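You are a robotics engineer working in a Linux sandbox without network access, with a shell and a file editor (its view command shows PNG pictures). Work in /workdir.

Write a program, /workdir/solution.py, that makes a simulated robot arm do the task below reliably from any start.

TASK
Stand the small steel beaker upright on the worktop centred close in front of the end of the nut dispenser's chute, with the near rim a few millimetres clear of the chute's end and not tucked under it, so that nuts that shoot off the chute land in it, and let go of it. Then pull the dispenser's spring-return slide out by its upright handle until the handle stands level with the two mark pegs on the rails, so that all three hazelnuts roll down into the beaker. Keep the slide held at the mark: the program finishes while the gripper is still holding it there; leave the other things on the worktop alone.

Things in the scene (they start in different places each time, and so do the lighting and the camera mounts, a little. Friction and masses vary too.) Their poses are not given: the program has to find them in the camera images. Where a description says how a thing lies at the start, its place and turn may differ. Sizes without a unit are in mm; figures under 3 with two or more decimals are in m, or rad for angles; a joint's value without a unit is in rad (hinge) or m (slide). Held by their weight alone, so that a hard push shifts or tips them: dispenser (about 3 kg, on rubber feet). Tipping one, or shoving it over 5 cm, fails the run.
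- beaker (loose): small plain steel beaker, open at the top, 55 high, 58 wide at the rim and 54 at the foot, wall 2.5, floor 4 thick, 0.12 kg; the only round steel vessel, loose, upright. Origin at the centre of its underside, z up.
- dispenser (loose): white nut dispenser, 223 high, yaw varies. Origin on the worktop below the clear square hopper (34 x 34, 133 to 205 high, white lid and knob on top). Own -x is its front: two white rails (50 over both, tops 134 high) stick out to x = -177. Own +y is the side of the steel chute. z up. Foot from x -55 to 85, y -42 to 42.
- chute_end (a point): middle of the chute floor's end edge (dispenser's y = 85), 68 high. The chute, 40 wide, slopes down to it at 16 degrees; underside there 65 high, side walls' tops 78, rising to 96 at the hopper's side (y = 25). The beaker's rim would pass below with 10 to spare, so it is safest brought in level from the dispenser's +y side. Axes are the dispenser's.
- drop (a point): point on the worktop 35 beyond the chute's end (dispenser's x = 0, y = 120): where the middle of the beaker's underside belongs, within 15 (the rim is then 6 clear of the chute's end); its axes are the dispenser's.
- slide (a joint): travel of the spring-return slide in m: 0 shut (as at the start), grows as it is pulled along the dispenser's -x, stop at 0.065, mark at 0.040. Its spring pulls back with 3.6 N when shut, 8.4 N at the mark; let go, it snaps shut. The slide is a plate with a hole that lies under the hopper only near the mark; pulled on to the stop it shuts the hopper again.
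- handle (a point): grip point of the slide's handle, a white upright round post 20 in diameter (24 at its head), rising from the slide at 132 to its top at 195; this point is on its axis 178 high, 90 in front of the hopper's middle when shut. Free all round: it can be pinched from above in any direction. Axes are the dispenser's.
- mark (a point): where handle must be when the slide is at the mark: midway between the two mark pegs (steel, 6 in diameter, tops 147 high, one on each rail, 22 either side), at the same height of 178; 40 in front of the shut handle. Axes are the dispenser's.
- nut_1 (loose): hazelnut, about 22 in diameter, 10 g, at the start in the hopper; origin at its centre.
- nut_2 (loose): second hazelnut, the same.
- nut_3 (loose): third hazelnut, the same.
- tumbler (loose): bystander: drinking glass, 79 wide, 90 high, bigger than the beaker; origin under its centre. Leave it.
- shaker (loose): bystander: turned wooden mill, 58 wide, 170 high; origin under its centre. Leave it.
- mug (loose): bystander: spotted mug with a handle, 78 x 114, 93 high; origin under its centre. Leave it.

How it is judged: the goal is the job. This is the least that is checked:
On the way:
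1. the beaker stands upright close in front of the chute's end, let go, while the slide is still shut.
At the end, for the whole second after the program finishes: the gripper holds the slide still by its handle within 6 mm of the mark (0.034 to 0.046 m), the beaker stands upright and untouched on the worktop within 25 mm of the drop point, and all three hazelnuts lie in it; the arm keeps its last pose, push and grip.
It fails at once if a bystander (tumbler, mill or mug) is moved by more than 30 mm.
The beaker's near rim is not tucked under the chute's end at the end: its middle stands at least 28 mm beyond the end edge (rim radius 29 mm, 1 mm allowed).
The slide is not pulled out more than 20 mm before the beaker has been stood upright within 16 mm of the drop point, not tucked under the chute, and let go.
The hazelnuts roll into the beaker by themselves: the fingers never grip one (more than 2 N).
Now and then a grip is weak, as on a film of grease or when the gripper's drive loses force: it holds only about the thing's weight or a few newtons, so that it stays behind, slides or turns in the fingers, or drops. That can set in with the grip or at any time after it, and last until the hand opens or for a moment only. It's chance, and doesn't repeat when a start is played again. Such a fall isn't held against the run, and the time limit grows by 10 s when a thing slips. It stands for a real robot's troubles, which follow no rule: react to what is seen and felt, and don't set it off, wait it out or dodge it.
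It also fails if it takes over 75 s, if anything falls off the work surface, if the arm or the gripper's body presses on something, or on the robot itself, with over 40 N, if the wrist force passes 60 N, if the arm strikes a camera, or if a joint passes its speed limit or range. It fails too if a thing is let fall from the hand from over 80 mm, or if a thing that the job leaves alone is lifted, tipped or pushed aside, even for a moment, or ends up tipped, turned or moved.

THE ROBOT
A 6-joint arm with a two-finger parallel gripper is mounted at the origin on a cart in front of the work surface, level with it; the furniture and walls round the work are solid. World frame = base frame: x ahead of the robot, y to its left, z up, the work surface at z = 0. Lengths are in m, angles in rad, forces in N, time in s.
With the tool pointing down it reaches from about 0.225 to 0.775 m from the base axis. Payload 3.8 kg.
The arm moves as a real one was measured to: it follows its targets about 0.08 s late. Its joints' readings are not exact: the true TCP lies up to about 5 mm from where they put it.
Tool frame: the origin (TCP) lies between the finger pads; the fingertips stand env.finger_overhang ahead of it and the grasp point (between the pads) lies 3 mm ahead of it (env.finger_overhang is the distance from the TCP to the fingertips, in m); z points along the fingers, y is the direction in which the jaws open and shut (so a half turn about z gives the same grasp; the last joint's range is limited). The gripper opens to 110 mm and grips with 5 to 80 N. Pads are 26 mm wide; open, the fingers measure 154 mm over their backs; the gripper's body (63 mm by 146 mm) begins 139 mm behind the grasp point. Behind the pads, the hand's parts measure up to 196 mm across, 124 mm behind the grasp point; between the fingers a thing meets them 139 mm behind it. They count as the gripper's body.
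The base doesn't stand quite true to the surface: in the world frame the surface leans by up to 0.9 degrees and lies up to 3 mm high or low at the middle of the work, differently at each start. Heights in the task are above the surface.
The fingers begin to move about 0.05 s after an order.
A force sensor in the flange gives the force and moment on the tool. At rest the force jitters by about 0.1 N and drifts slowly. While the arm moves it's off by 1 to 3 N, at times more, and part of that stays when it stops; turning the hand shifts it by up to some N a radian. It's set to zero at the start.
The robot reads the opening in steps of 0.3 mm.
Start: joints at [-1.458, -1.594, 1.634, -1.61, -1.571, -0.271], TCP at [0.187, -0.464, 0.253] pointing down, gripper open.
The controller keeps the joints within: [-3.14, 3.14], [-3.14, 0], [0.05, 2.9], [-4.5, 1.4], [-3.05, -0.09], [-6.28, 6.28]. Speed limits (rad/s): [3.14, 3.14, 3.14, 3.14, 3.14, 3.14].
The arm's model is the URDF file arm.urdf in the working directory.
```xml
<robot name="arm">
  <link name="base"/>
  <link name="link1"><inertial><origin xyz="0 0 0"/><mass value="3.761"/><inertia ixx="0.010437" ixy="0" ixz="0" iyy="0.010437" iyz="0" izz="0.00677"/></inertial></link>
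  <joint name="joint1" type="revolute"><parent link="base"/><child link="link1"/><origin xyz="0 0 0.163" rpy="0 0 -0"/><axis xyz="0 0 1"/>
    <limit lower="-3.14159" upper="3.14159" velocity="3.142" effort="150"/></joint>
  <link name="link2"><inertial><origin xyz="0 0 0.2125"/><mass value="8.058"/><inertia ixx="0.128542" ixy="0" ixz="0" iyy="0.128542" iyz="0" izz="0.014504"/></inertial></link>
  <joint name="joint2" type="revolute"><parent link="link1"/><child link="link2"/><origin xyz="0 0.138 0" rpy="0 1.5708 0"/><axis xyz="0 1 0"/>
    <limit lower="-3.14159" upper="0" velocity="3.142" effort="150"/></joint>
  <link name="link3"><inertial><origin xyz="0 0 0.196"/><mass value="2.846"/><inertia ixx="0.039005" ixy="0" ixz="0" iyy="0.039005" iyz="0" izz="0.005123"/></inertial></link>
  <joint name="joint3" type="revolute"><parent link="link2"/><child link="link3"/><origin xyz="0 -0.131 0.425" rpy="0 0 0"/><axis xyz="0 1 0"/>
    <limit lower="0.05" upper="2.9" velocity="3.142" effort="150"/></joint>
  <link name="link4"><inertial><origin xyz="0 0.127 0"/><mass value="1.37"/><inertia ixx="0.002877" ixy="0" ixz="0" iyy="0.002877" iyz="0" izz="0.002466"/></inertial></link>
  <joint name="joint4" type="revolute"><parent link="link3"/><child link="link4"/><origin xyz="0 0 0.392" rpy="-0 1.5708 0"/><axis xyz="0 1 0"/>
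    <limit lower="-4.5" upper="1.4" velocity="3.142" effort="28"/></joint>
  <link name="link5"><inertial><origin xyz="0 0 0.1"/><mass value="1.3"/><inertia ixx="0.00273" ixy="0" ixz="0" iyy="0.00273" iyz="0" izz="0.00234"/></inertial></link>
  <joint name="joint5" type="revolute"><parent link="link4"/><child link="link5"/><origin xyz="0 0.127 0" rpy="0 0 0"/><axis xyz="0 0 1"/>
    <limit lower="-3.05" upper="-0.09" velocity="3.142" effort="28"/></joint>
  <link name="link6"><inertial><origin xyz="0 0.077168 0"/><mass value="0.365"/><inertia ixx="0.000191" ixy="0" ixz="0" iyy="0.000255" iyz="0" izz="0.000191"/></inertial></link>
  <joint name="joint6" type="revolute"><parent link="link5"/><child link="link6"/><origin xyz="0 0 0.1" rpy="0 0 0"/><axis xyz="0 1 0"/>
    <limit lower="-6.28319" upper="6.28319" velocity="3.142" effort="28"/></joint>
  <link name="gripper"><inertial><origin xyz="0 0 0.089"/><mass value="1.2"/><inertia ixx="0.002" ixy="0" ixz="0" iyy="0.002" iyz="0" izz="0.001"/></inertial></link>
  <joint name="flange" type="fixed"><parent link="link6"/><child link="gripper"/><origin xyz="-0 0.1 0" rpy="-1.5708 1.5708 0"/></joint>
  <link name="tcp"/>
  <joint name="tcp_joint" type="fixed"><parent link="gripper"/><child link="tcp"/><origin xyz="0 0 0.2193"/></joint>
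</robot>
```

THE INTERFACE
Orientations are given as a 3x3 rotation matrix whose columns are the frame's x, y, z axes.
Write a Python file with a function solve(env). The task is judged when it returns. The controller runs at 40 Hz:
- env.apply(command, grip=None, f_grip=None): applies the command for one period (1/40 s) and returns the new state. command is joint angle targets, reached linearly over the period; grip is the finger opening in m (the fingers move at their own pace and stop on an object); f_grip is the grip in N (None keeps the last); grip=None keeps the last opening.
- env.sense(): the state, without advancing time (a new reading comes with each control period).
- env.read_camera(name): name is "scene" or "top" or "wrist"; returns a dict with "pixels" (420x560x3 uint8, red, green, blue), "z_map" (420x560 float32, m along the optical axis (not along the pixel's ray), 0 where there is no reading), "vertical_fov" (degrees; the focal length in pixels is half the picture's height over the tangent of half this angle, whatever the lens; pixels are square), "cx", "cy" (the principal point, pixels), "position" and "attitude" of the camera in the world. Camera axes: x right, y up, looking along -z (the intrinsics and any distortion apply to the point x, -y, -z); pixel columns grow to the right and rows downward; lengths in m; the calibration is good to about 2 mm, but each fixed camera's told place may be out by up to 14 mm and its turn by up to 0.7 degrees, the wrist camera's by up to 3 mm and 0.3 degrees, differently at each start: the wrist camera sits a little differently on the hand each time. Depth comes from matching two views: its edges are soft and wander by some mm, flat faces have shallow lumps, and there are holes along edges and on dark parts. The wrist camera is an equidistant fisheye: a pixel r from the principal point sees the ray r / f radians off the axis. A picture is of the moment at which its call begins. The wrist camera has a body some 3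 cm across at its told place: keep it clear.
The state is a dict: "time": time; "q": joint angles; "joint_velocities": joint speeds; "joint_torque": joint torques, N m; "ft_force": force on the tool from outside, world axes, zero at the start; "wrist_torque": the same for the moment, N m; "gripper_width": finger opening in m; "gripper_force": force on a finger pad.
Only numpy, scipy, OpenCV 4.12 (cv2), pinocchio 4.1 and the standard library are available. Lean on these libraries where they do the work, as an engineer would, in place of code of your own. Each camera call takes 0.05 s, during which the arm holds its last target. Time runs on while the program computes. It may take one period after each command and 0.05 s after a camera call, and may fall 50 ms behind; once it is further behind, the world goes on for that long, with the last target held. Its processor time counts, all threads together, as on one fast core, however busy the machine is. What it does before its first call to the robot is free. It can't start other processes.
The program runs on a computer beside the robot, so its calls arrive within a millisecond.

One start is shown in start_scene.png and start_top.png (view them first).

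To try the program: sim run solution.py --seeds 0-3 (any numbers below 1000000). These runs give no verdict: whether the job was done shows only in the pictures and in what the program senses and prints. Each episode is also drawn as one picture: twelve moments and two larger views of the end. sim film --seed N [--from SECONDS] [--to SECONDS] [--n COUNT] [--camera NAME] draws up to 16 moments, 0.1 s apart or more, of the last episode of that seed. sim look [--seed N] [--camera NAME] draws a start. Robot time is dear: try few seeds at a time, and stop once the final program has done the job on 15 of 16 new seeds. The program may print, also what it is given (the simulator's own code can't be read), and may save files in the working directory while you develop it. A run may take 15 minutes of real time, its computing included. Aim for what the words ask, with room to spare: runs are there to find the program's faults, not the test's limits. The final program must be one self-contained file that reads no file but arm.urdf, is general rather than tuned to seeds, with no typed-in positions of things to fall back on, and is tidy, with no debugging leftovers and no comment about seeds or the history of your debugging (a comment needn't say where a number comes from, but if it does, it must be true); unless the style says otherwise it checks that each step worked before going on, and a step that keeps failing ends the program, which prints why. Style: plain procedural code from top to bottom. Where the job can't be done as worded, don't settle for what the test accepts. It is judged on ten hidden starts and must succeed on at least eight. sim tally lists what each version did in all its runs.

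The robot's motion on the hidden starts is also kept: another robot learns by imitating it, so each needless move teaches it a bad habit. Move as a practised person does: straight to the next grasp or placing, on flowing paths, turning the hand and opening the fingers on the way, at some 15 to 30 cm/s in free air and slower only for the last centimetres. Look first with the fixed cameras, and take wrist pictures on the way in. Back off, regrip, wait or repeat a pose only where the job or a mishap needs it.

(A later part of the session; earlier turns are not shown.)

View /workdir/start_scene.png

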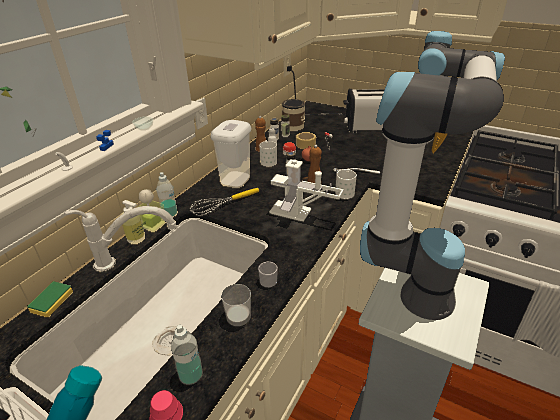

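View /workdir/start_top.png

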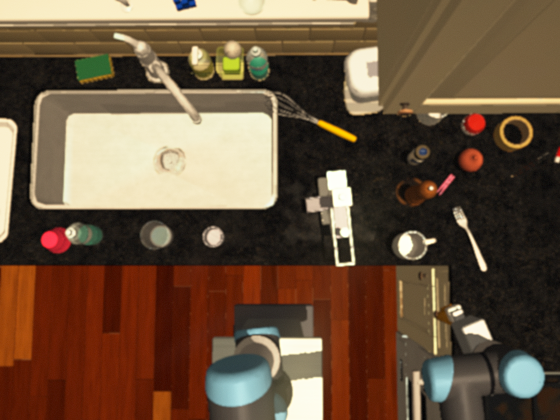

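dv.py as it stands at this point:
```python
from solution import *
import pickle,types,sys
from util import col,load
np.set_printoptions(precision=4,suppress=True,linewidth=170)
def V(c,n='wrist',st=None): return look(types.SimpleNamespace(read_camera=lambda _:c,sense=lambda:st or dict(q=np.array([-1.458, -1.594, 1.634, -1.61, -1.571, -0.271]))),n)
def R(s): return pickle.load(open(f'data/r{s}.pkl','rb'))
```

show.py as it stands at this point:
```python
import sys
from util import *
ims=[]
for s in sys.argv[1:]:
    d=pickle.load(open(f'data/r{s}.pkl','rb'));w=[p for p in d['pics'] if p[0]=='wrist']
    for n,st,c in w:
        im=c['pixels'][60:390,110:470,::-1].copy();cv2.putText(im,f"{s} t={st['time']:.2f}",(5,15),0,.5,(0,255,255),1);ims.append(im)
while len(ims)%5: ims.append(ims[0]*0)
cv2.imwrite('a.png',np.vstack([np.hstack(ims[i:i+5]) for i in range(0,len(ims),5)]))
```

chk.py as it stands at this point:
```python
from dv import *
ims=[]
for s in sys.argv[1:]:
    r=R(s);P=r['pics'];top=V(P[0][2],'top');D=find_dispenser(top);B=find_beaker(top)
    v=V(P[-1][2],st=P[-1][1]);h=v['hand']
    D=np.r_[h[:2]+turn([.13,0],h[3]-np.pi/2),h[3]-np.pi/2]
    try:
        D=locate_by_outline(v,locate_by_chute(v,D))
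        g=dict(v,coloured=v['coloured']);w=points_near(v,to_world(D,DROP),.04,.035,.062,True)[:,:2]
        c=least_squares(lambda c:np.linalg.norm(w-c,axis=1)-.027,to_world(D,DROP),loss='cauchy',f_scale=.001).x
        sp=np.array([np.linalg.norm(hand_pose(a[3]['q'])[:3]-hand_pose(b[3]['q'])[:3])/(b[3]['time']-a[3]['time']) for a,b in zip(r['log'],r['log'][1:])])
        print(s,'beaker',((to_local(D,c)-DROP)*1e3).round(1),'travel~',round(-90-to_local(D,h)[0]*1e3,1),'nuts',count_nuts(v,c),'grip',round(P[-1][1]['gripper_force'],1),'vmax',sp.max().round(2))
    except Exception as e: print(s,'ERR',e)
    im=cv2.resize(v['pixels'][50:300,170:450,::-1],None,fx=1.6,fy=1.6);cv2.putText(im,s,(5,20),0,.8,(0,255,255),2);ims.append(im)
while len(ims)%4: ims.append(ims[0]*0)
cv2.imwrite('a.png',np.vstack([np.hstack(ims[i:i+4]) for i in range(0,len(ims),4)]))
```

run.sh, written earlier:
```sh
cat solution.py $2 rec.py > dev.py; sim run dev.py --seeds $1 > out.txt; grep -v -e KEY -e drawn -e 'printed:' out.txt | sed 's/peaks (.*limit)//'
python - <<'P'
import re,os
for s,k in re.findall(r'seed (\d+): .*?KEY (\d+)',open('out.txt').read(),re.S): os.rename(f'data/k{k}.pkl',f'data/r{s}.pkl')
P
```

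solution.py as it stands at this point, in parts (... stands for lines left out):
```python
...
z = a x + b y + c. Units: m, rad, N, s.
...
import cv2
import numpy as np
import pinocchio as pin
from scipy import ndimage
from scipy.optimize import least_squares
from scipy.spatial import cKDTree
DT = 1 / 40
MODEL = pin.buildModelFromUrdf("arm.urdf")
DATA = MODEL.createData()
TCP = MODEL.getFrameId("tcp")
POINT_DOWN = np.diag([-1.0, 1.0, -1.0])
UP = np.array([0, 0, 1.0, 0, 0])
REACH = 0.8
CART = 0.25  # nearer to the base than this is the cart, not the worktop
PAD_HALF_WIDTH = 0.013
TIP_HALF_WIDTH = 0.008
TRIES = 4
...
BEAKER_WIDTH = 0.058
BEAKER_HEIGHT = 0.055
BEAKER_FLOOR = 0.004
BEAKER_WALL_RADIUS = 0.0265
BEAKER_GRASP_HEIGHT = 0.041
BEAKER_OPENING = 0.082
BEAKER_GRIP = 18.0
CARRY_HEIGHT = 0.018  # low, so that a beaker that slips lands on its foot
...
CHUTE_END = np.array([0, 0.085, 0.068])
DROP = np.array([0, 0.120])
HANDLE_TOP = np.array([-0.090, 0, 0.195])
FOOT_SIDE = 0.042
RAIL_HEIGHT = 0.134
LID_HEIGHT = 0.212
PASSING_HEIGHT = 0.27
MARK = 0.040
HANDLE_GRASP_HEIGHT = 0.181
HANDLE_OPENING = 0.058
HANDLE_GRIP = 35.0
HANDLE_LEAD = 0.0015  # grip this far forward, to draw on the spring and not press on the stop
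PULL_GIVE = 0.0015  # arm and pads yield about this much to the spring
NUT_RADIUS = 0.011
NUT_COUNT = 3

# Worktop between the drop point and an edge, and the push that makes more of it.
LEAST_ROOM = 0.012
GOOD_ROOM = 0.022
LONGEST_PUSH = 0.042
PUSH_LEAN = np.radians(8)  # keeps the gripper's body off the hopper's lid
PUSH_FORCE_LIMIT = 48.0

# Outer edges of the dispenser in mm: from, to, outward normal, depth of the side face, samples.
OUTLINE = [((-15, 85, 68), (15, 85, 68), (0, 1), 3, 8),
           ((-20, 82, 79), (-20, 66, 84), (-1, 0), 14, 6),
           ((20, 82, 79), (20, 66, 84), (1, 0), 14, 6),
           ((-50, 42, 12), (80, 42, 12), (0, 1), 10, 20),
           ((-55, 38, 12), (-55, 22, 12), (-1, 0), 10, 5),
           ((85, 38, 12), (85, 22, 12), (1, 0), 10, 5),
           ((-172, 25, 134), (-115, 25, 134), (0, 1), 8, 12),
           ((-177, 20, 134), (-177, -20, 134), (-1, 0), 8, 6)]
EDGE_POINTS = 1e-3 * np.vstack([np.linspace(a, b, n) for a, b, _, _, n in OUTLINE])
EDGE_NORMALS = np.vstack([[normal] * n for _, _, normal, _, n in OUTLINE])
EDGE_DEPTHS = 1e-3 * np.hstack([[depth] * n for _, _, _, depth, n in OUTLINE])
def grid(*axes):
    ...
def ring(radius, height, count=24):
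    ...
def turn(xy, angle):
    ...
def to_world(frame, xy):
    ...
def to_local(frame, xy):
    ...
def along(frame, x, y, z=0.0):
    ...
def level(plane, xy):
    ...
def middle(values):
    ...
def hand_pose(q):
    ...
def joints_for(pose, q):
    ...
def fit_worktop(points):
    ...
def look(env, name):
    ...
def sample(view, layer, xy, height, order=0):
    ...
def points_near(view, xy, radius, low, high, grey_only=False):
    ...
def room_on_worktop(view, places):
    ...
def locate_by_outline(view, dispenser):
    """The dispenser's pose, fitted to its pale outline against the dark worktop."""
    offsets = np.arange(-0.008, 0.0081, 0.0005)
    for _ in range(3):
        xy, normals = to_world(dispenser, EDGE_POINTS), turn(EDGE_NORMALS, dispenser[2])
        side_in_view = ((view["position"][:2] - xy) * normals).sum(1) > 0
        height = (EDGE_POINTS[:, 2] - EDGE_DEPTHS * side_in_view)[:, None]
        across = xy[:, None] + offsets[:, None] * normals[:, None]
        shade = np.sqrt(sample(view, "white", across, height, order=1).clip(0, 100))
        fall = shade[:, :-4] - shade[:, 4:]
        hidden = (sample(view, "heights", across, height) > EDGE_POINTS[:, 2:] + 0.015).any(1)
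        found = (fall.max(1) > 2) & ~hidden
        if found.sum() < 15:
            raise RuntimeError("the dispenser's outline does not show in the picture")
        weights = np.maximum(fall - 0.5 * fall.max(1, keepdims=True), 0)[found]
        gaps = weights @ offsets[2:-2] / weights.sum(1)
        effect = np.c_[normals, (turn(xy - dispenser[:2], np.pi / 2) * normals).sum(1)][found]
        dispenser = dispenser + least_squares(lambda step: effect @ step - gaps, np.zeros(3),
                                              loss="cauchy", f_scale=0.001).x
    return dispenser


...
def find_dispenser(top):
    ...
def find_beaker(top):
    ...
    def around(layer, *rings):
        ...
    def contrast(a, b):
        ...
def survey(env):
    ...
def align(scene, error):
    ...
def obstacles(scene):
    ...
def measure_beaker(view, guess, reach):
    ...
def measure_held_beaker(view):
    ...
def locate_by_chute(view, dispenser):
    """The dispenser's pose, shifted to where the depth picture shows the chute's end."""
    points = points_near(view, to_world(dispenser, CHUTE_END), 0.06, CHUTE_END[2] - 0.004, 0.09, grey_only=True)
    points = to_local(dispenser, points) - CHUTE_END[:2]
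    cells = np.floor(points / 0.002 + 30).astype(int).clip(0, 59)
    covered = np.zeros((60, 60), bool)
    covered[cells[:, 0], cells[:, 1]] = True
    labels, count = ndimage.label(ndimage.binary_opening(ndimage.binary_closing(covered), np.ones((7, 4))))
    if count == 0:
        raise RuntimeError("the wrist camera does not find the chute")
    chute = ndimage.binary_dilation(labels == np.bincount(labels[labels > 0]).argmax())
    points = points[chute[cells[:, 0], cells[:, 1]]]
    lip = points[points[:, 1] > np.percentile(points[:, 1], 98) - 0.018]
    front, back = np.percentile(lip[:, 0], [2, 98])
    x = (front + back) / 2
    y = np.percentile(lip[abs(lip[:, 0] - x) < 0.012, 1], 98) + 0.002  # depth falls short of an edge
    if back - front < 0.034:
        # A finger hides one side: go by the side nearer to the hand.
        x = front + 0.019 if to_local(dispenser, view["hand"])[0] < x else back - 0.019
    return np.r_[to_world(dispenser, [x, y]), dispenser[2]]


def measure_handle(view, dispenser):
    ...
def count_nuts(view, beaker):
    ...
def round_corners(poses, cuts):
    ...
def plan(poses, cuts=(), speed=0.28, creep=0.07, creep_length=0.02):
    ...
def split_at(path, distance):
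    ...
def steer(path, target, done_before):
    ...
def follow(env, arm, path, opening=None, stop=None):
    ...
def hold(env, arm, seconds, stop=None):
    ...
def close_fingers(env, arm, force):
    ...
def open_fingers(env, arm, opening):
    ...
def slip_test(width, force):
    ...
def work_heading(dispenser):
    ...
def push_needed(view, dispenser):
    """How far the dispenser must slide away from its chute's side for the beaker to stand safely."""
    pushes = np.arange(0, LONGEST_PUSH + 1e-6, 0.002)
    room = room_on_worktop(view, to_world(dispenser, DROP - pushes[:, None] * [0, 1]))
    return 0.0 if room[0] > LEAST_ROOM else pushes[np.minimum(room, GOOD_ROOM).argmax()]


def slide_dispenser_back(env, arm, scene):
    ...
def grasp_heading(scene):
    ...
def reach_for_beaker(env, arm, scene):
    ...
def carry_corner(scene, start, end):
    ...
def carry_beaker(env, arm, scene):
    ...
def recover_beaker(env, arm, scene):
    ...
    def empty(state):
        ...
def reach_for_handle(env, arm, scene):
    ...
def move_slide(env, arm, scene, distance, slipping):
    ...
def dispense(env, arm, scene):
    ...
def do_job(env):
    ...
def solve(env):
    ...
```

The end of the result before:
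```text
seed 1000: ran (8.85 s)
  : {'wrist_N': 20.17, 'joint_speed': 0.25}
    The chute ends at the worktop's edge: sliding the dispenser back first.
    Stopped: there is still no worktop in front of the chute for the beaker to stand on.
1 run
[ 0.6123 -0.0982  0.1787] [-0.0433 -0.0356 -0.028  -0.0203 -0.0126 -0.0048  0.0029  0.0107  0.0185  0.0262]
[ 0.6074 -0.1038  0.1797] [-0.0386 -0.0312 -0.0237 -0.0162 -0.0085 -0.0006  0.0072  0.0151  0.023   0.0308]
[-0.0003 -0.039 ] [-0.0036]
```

```bash
cd /workdir; python - <<'E'
s=open('solution.py').read()
def rep(a,b):
    global s
    assert s.count(a)==1,a
    s=s.replace(a,b)
rep("LONGEST_PUSH = 0.042","LONGEST_PUSH = 0.044  # the dispenser may not be shoved over 5 cm")
rep('''    return 0.0 if room[0]''','''    if room.max() < LEAST_ROOM / 4:
        raise RuntimeError("the chute ends too far over the worktop's edge: no allowed push gives the beaker a place")
    return 0.0 if room[0]''')
rep('''    chute = ndimage.binary_dilation''','''    chute = ndimage.binary_dilation''')
open('solution.py','w').write(s)
E
python -c "
from dv import *
top=V(R(1000)['pics'][0][2],'top')
try: push_needed(top,find_dispenser(top))
except RuntimeError as e: print(e)"
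sim run solution.py --seeds 2000-2007 | sed 's/peaks (.*limit)//' | grep -v -e printed -e drawn;sim run solution.py --seeds 2008-2015 | sed 's/peaks (.*limit)//' | grep -v -e printed -e drawn
cat > mont.py <<'E'
import cv2,glob,sys,os,numpy as np
ims=[]
for s in sys.argv[1:]:
    f=max(glob.glob(f'pics/film_*_{s}.png'),key=os.path.getmtime);im=cv2.imread(f)
    a=cv2.resize(im[770:1000,220:450],None,fx=2,fy=2,interpolation=cv2.INTER_CUBIC);cv2.putText(a,s,(5,22),0,.8,(0,255,255),2);ims.append(a)
while len(ims)%4: ims.append(ims[0]*0)
cv2.imwrite('a.png',np.vstack([np.hstack(ims[i:i+4]) for i in range(0,len(ims),4)]))
E
python mont.py $(seq 2000 2015)
```

View /workdir/a.png

```text
the chute ends too far over the worktop's edge: no allowed push gives the beaker a place
seed 2000: ran (10.2 s, 0.07 s of it while the program computed)
  : {'wrist_N': 10.29, 'joint_speed': 0.31}
    Done: the nuts are in the beaker and the slide is held at the mark.
seed 2001: ran (10.21 s, 0.06 s of it while the program computed)
  : {'wrist_N': 29.55, 'joint_speed': 0.35}
    Done: the nuts are in the beaker and the slide is held at the mark.
seed 2002: ran (12.06 s, 0.06 s of it while the program computed)
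  : {'wrist_N': 9.93, 'joint_speed': 0.29}
    Done: the nuts are in the beaker and the slide is held at the mark.
seed 2003: ran (10.37 s, 0.07 s of it while the program computed)
  : {'wrist_N': 10.4, 'joint_speed': 0.34}
    Done: the nuts are in the beaker and the slide is held at the mark.
seed 2004: ran (11.45 s)
  : {'wrist_N': 9.09, 'joint_speed': 0.26}
    Done: the nuts are in the beaker and the slide is held at the mark.
seed 2005: ran (10.96 s, 0.06 s of it while the program computed)
  : {'wrist_N': 11.66, 'joint_speed': 0.27}
    Done: the nuts are in the beaker and the slide is held at the mark.
seed 2006: ran (10.61 s, 0.06 s of it while the program computed)
  : {'wrist_N': 11.25, 'joint_speed': 0.26}
    Done: the nuts are in the beaker and the slide is held at the mark.
seed 2007: ran (11.11 s, 0.08 s of it while the program computed)
  : {'wrist_N': 10.72, 'joint_speed': 0.23}
    Done: the nuts are in the beaker and the slide is held at the mark.
8 run
seed 2008: ran (11.09 s, 0.07 s of it while the program computed)
  : {'wrist_N': 9.71, 'joint_speed': 0.23}
    Done: the nuts are in the beaker and the slide is held at the mark.
seed 2009: ran (12.19 s, 0.07 s of it while the program computed)
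  : {'wrist_N': 9.29, 'joint_speed': 0.26}
    Done: the nuts are in the beaker and the slide is held at the mark.
seed 2010: ran (7.67 s, 0.09 s of it while the program computed)
  : {'wrist_N': 4.06, 'joint_speed': 0.41}
    Stopped: the dispenser's outline does not show in the picture.
seed 2011: ran (11.27 s, 0.07 s of it while the program computed)
  : {'wrist_N': 9.52, 'joint_speed': 0.26}
    Done: the nuts are in the beaker and the slide is held at the mark.
seed 2012: ran (10.62 s)
  : {'wrist_N': 11.49, 'joint_speed': 0.23}
    Done: the nuts are in the beaker and the slide is held at the mark.
seed 2013: ran (11.5 s)
  : {'wrist_N': 9.27, 'joint_speed': 0.27}
    Done: the nuts are in the beaker and the slide is held at the mark.
seed 2014: ran (10.67 s, 0.07 s of it while the program computed)
  : {'wrist_N': 10.63, 'joint_speed': 0.29}
    Done: the nuts are in the beaker and the slide is held at the mark.
seed 2015: ran (10.76 s, 0.06 s of it while the program computed)
  : {'wrist_N': 9.47, 'joint_speed': 0.26}
    Done: the nuts are in the beaker and the slide is held at the mark.
8 run
```

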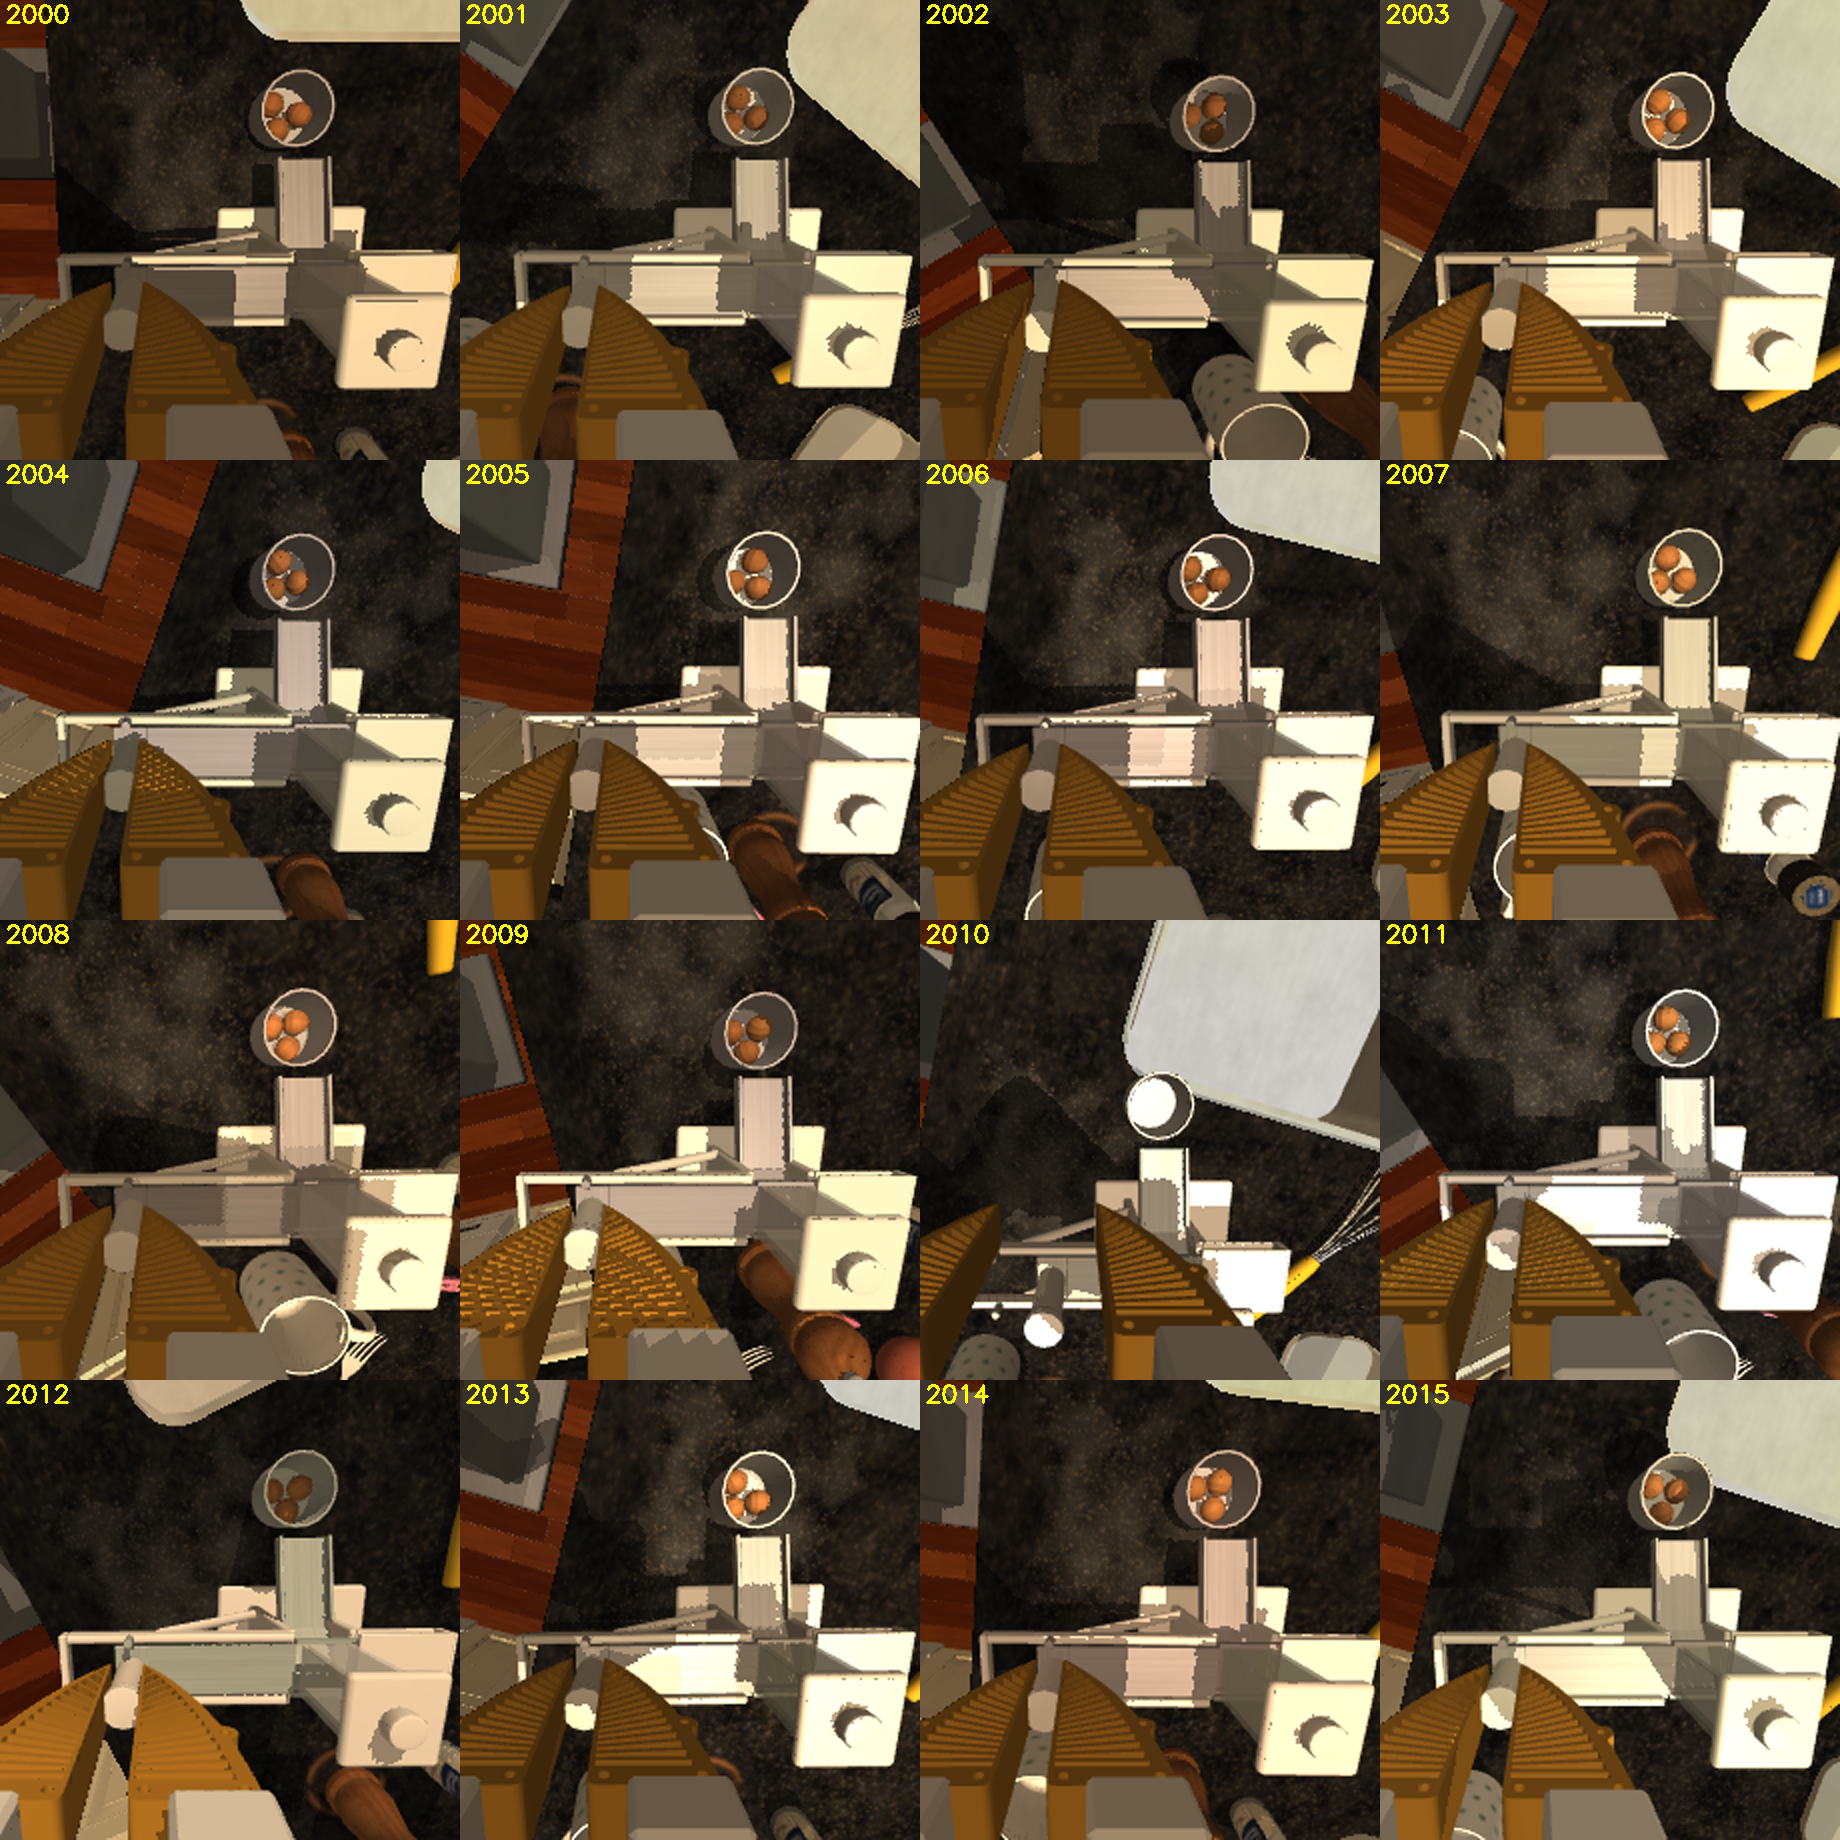

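```bash
cd /workdir; bash run.sh 2001,2010; python show.py 2001 2010; cat > t15.py <<'E'
from dv import *
r=R(2001);F=np.array([[l[3]['time'],*l[3]['ft_force'],l[3]['gripper_width'],*hand_pose(l[3]['q'])[:3]] for l in r['log']])
j=np.abs(F[4:,1:4]-F[:-4,1:4]).max(1);print(F[4:][j>6])
P=R(2010)['pics'];top=V(P[0][2],'top');D=find_dispenser(top);print(D)
v=V(P[3][2],st=P[3][1]);D=locate_by_chute(v,D);print(D,v['plane'])
for k in(4,5):
    v=V(P[k][2],st=P[k][1]);E=locate_by_chute(v,D);print(E,v['plane'],to_local(D,E))
    try:print(locate_by_outline(v,E))
    except Exception as e:print(e)
E
python t15.py
```

View /workdir/a.png

```text
seed 2001: ran (11.2 s)
  : {'wrist_N': 9.63, 'joint_speed': 0.35}
    Done: the nuts are in the beaker and the slide is held at the mark.
seed 2010: ran (8.68 s, 0.06 s of it while the program computed)
  : {'wrist_N': 4.45, 'joint_speed': 0.41}
    Stopped: the dispenser's outline does not show in the picture.
2 run
[[ 7.475  15.2342 -2.3315 -1.2392  0.0226  0.539  -0.24    0.1828]]
[ 0.5904 -0.1505  0.2887]
[ 0.6127 -0.1636  0.2887] [ 0.0083  0.0039 -0.0057]
[ 0.6123 -0.1643  0.2887] [ 0.0087  0.003  -0.0057] [-0.0006 -0.0006]
the dispenser's outline does not show in the picture
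[ 0.6122 -0.1632  0.2887] [ 0.0094  0.0032 -0.006 ] [-0.0003  0.0004]
the dispenser's outline does not show in the picture
```

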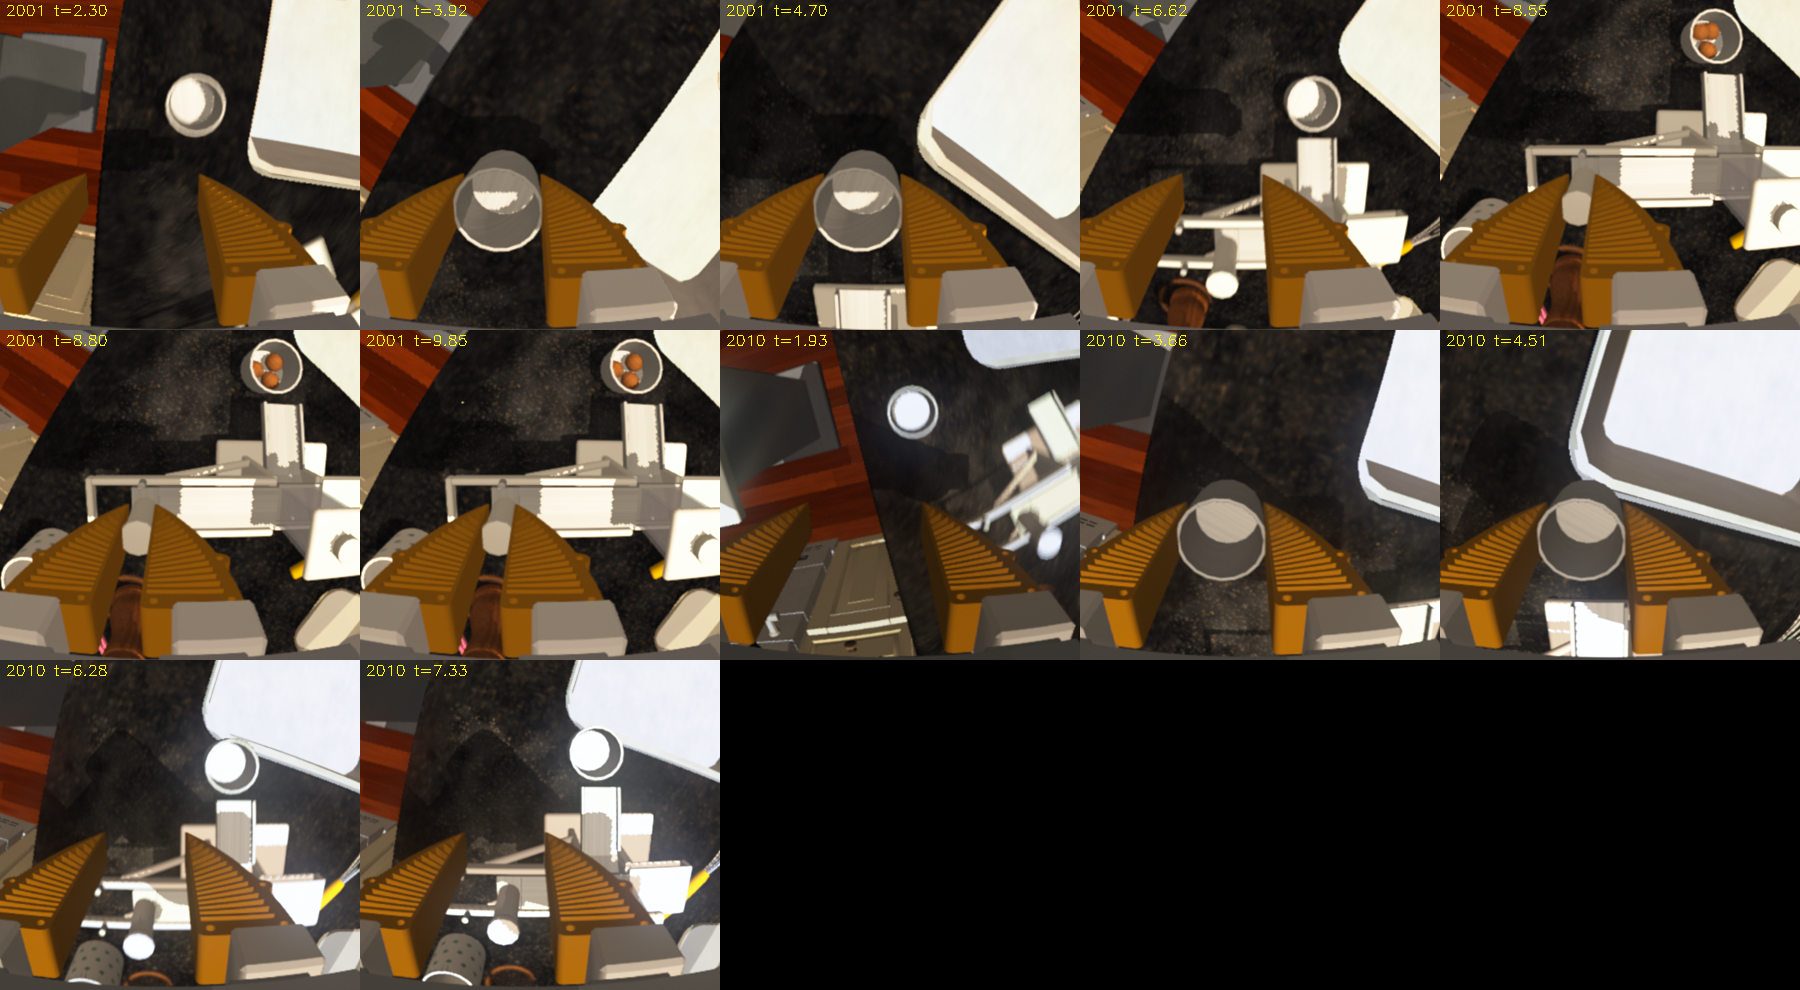

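```bash
cd /workdir; cp solution.py old.py; python - <<'E'
s=open('solution.py').read()
a='''        shade = np.sqrt(sample(view, "white", across, height, order=1).clip(0, 100))
'''
assert a in s
s=s.replace(a,'''        white = sample(view, "white", across, height, order=1)
        # Measured from the local dark, glare drops out; capped, so do shadows on the dispenser.
        shade = np.sqrt(20 + np.minimum(white - white.min(1, keepdims=True), 80))
''')
open('solution.py','w').write(s)
E
cat > t16.py <<'E'
from dv import *
import old,glob,re
def cmp(v,D):
    try:a=old.locate_by_outline(v,D)
    except Exception:a=np.full(3,np.nan)
    return (locate_by_outline(v,D)-a)*[1e3,1e3,57.3]
for f in sorted(glob.glob('data/r*.pkl')):
    s=re.findall(r'\d+',f)[0];P=R(s)['pics'];o=[]
    if s in('1000',):continue
    for p in P[1:]:
        h=hand_pose(p[1]['q'])
        if not .16<h[2]<.215 or p[1]['gripper_width']>.06 or p[1]['time']<5:continue
        v=V(p[2],st=p[1]);y=h[3]-np.pi/2;D=np.r_[h[:2]+turn([.13,0] if p[1]['gripper_width']<.03 else [.088,-.06],y),y]
        D=locate_by_chute(v,D);o.append(cmp(v,D))
    r=v['pixels'].astype(float);xy=to_world(locate_by_outline(v,D),DROP)+grid(*[np.arange(-.017,.018,.001)]*2)
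    v['ratio']=r.min(2)/(r.max(2)+1);print(s,len(o),np.abs(o).max(0).round(2),np.percentile(sample(v,'ratio',xy,.055),[5,20,35,50,65,80,95]).round(2))
o=[]
for s in range(48):
    top=V(load(s)['top'],'top');o.append((find_dispenser(top)-old.find_dispenser(top))*[1e3,1e3,57.3])
print(np.mean(o,0),np.abs(o).max(0))
E
python t16.py; bash run.sh 2010; python chk.py 2010
```

```text
0 4 [0.07 0.04 0.02] [0.23 0.24 0.37 0.82 0.83 0.84 0.85]
1 4 [0.04 0.12 0.06] [0.25 0.28 0.47 0.75 0.75 0.76 0.83]
10 6 [0.02 0.04 0.01] [0.2  0.21 0.42 0.8  0.8  0.81 0.83]
11 13 [0.06 0.04 0.01] [0.19 0.21 0.32 0.76 0.78 0.79 0.8 ]
15 4 [0.66 0.09 0.37] [0.21 0.22 0.33 0.76 0.78 0.79 0.88]
17 4 [0.07 0.03 0.04] [0.2  0.21 0.33 0.77 0.78 0.79 0.87]
2 4 [0.02 0.01 0.02] [0.2  0.21 0.3  0.73 0.77 0.78 0.8 ]
2001 4 [0.03 0.02 0.01] [0.22 0.22 0.24 0.62 0.77 0.78 0.79]
2010 2 [nan nan nan] [0.95 0.97 0.99 0.99 0.99 0.99 0.99]
3 4 [0.02 0.02 0.01] [0.23 0.24 0.27 0.73 0.78 0.79 0.93]
32 4 [0.38 0.12 0.29] [0.21 0.24 0.36 0.81 0.82 0.83 0.96]
35 4 [0.03 0.01 0.02] [0.2  0.24 0.33 0.77 0.78 0.79 0.81]
36 4 [0.02 0.02 0.02] [0.18 0.19 0.21 0.75 0.8  0.81 0.83]
4 5 [0.12 0.23 0.07] [0.24 0.26 0.47 0.83 0.84 0.86 0.95]
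40 4 [0.01 0.05 0.01] [0.2  0.21 0.23 0.7  0.78 0.79 0.81]
5 4 [0.06 0.04 0.03] [0.18 0.19 0.23 0.74 0.78 0.85 0.94]
6 4 [0.02 0.01 0.01] [0.22 0.24 0.36 0.8  0.81 0.82 0.98]
7 4 [0.12 0.05 0.03] [0.21 0.22 0.24 0.74 0.78 0.79 0.91]
8 4 [0.05 0.03 0.03] [0.18 0.19 0.21 0.55 0.8  0.81 0.94]
9 4 [0.12 0.2  0.08] [0.21 0.22 0.29 0.73 0.79 0.79 0.81]
[ 0.057  -0.1076 -0.0176] [5.2717 2.9767 0.3753]
seed 2010: ran (10.87 s, 0.05 s of it while the program computed)
  : {'wrist_N': 10.78, 'joint_speed': 0.41}
    Done: the nuts are in the beaker and the slide is held at the mark.
1 run
2010 beaker [-1.4  0.1] travel~ 41.0 nuts 3 grip 35.1 vmax 0.29
```

```bash
cd /workdir; for r in 3000-3007 3008-3015; do sim run solution.py --seeds $r | sed 's/peaks (.*limit)//' | grep -v -e printed -e drawn; done; python mont.py $(seq 3000 3015)
```

View /workdir/a.png

```text
seed 3000: ran (10.44 s, 0.09 s of it while the program computed)
  : {'wrist_N': 14.18, 'joint_speed': 0.24}
    Done: the nuts are in the beaker and the slide is held at the mark.
seed 3001: ran (11.02 s, 0.1 s of it while the program computed)
  : {'wrist_N': 9.69, 'joint_speed': 0.24}
    Done: the nuts are in the beaker and the slide is held at the mark.
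seed 3002: ran (15.75 s, 0.07 s of it while the program computed)
  : {'wrist_N': 14.44, 'joint_speed': 0.21}
    The chute ends at the worktop's edge: sliding the dispenser back first.
    Done: the nuts are in the beaker and the slide is held at the mark.
seed 3003: ran (10.81 s, 0.08 s of it while the program computed)
  : {'wrist_N': 9.96, 'joint_speed': 0.28}
    Done: the nuts are in the beaker and the slide is held at the mark.
seed 3004: ran (11.47 s)
  : {'wrist_N': 10.88, 'joint_speed': 0.25}
    Done: the nuts are in the beaker and the slide is held at the mark.
seed 3005: ran (10.8 s)
  : {'wrist_N': 9.16, 'joint_speed': 0.27}
    Done: the nuts are in the beaker and the slide is held at the mark.
seed 3006: ran (15.35 s)
  : {'wrist_N': 22.39, 'joint_speed': 0.3}
    The chute ends at the worktop's edge: sliding the dispenser back first.
    Done: the nuts are in the beaker and the slide is held at the mark.
seed 3007: ran (10.67 s, 0.07 s of it while the program computed)
  : {'wrist_N': 11.31, 'joint_speed': 0.3}
    Done: the nuts are in the beaker and the slide is held at the mark.
8 run
seed 3008: ran (16.0 s, 0.05 s of it while the program computed)
  : {'wrist_N': 19.61, 'joint_speed': 0.24}
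    The chute ends at the worktop's edge: sliding the dispenser back first.
    Done: the nuts are in the beaker and the slide is held at the mark.
seed 3009: ran (10.5 s, 0.07 s of it while the program computed)
  : {'wrist_N': 10.43, 'joint_speed': 0.24}
    Done: the nuts are in the beaker and the slide is held at the mark.
seed 3010: ran (12.12 s, 0.05 s of it while the program computed)
  : {'wrist_N': 11.13, 'joint_speed': 0.29}
    Done: the nuts are in the beaker and the slide is held at the mark.
seed 3011: ran (10.43 s, 0.06 s of it while the program computed)
  : {'wrist_N': 10.75, 'joint_speed': 0.3}
    Done: the nuts are in the beaker and the slide is held at the mark.
seed 3012: ran (11.02 s, 0.05 s of it while the program computed)
  : {'wrist_N': 9.3, 'joint_speed': 0.26}
    Done: the nuts are in the beaker and the slide is held at the mark.
seed 3013: ran (10.97 s, 0.05 s of it while the program computed)
  : {'wrist_N': 9.53, 'joint_speed': 0.23}
    Done: the nuts are in the beaker and the slide is held at the mark.
seed 3014: ran (10.62 s)
  : {'wrist_N': 9.45, 'joint_speed': 0.3}
    Done: the nuts are in the beaker and the slide is held at the mark.
seed 3015: ran (10.54 s, 0.07 s of it while the program computed)
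  : {'wrist_N': 10.33, 'joint_speed': 0.24}
    Done: the nuts are in the beaker and the slide is held at the mark.
8 run
```

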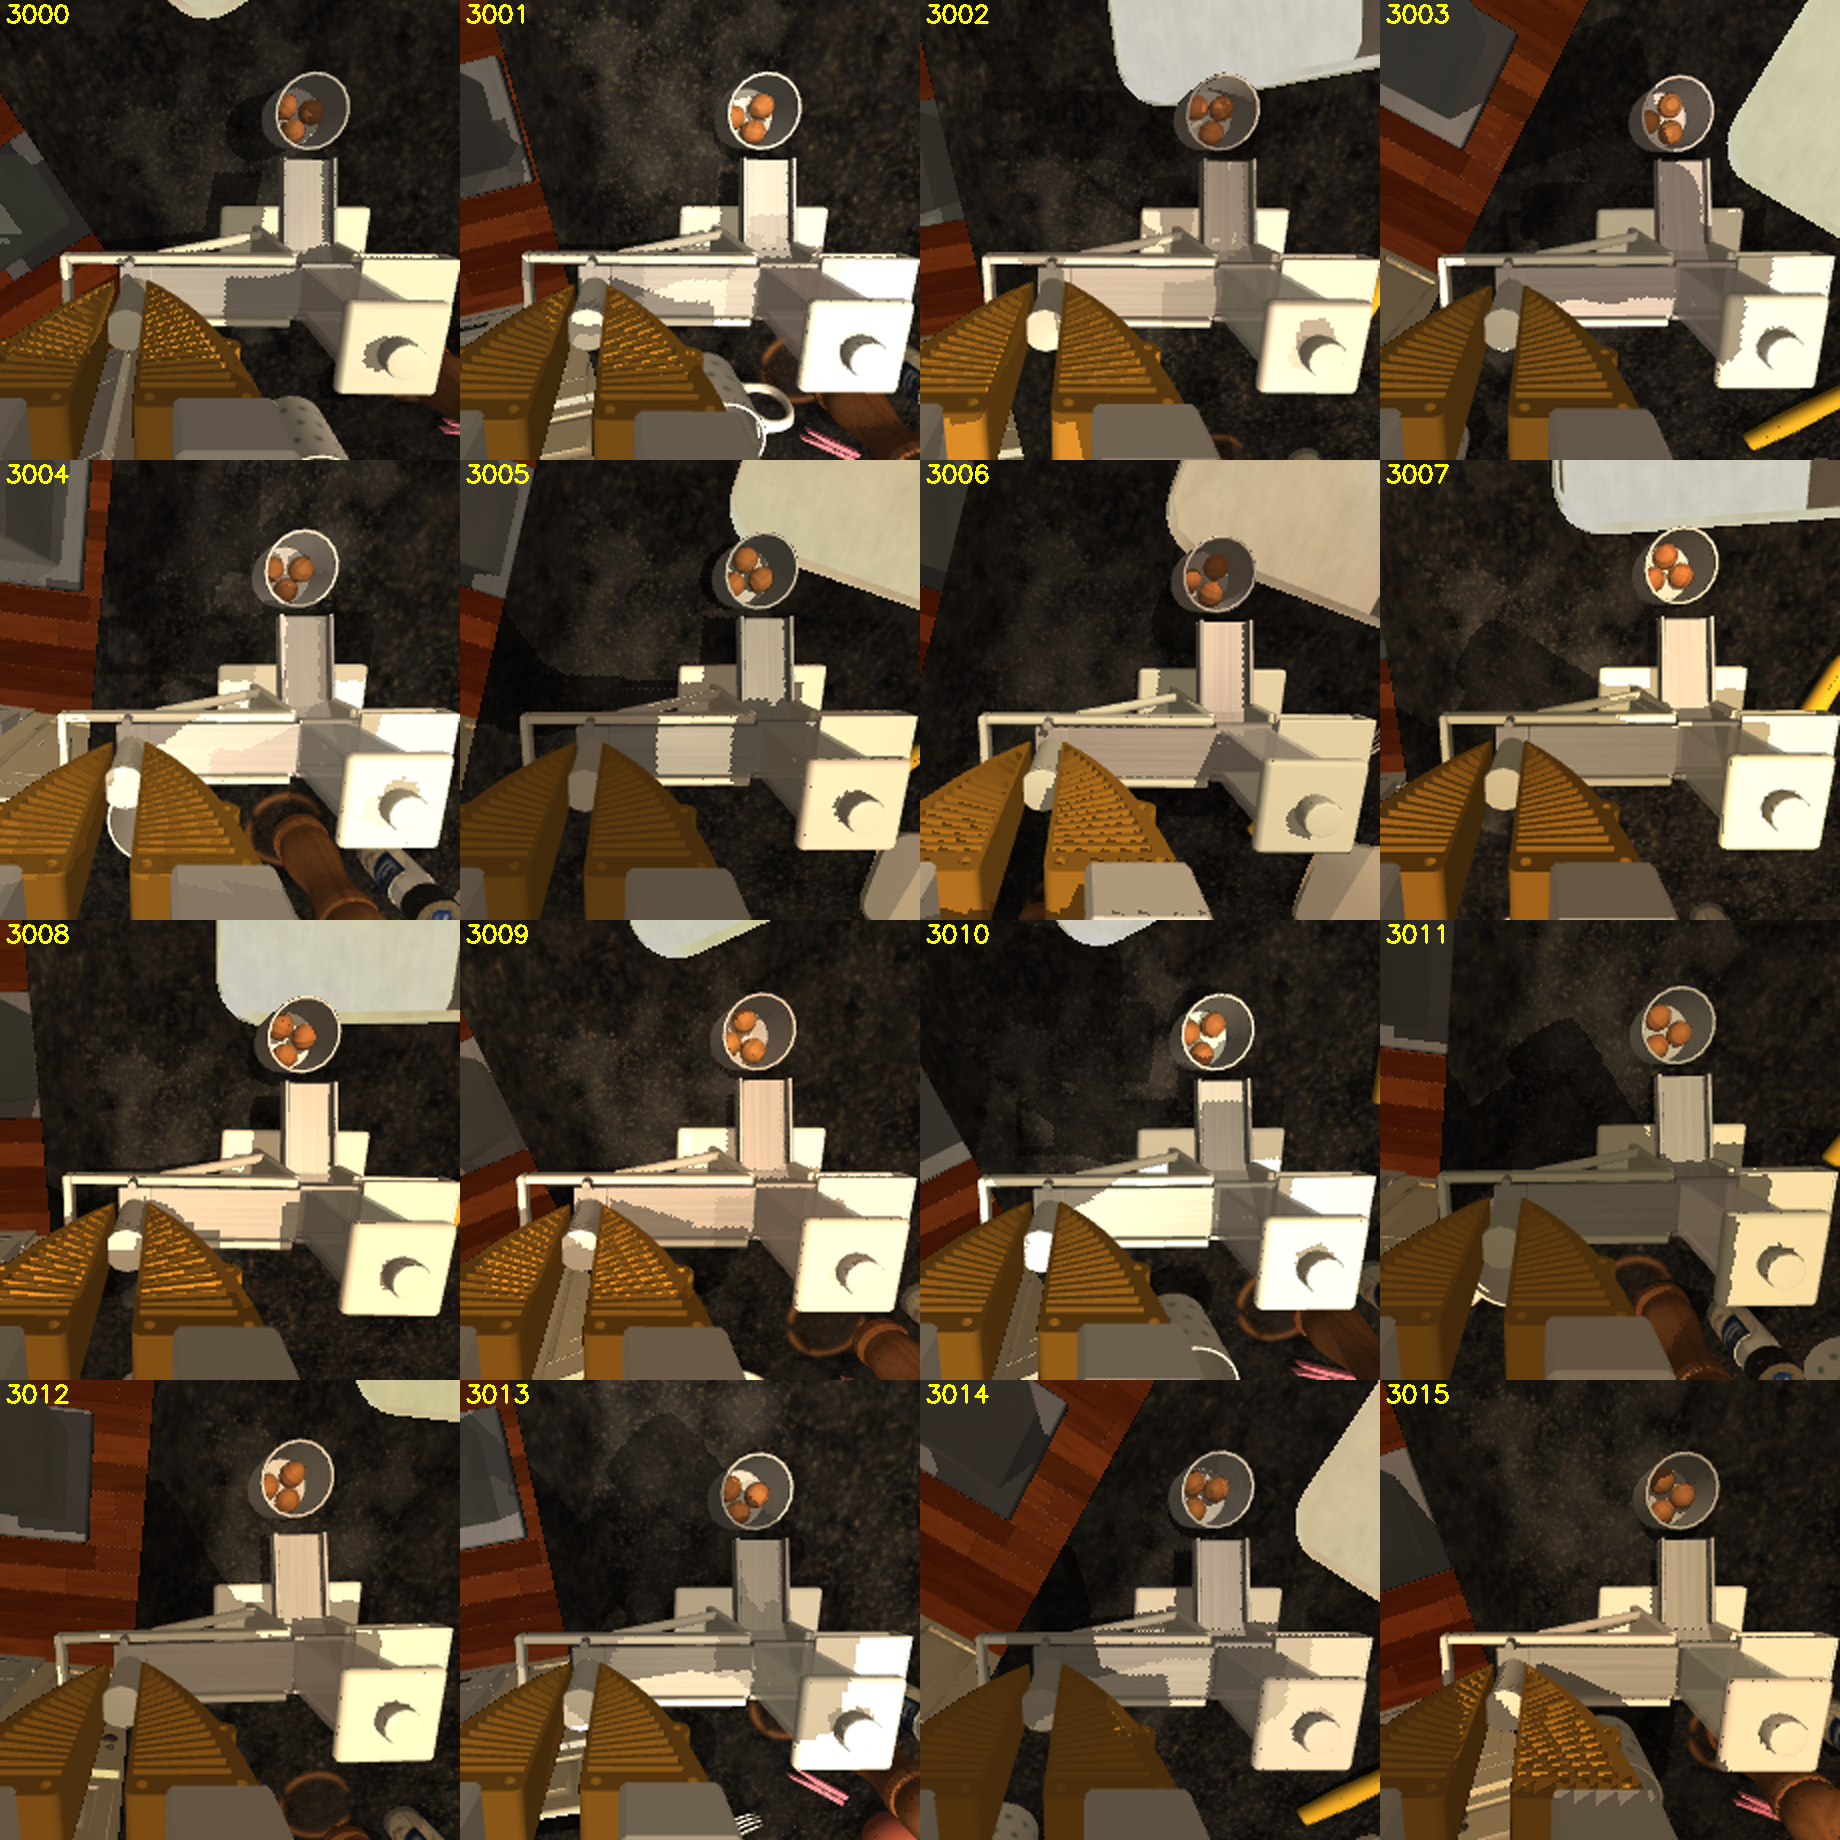

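```bash
cd /workdir; sim tally | tail -25; grep -n -i -E 'seed|debug|DBG|pickle|open\(' solution.py; awk 'length>120' solution.py; python - <<'E'
import re
s=open('solution.py').read()
print([n for n in re.findall(r'^([A-Z_]+) =',s,re.M)+re.findall(r'^def (\w+)',s,re.M) if len(re.findall(r'\b'+n+r'\b',s))<2])
E
mkdir -p dev; mv t[0-9]*.py core.py ex.py dump.py dv.py util.py show.py lg.py chk.py mont.py inj*.py rec.py old.py dev.py run.sh out.txt a.png b.png e5*.png top.png scene.png data dev/; ls
```

```text
versions 1-3: 52 runs
version 4, dev.py: 2 runs, on seeds 0,10; peak wrist force 9 N, highest fall 130 mm, largest shift of a thing to be left alone 0 mm
version 5, dev.py: 4 runs, on seeds 0,15,32,35; peak wrist force 20 N, highest fall 35 mm, largest shift of a thing to be left alone 0 mm
version 6, dev.py: 8 runs, on seeds 1-8; peak wrist force 24 N, highest fall 35 mm, largest shift of a thing to be left alone 0 mm
version 7, dev.py: 4 runs, on seeds 2,5-6,8; peak wrist force 25 N, highest fall 34 mm, largest shift of a thing to be left alone 0 mm
version 8, dev.py: 6 runs, on seeds 8-9,11,17,36,40; peak wrist force 16 N, highest fall 34 mm, largest shift of a thing to be left alone 0 mm
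version 9, dev.py: 1 runs, on seeds 8; peak wrist force 12 N, highest fall 31 mm, largest shift of a thing to be left alone 0 mm
version 10, solution.py: 8 runs, on seeds 1000-1007; peak wrist force 20 N, highest fall 32 mm, largest shift of a thing to be left alone 0 mm
version 11, dev.py: 1 runs, on seeds 1000; peak wrist force 20 N, highest fall 0 mm, largest shift of a thing to be left alone 0 mm
version 12, solution.py: 16 runs, on seeds 2000-2015; peak wrist force 30 N, highest fall 38 mm, largest shift of a thing to be left alone 0 mm
version 13, dev.py: 2 runs, on seeds 2001,2010; peak wrist force 10 N, highest fall 30 mm, largest shift of a thing to be left alone 0 mm
version 14, dev.py: 1 runs, on seeds 2010; peak wrist force 11 N, highest fall 32 mm, largest shift of a thing to be left alone 0 mm
version 15, solution.py as it stands: 16 runs, on seeds 3000-3015; peak wrist force 22 N, highest fall 37 mm, largest shift of a thing to be left alone 0 mm
[]
arm.urdf
dev
pics
solution.py
start_scene.png
start_top.png
```

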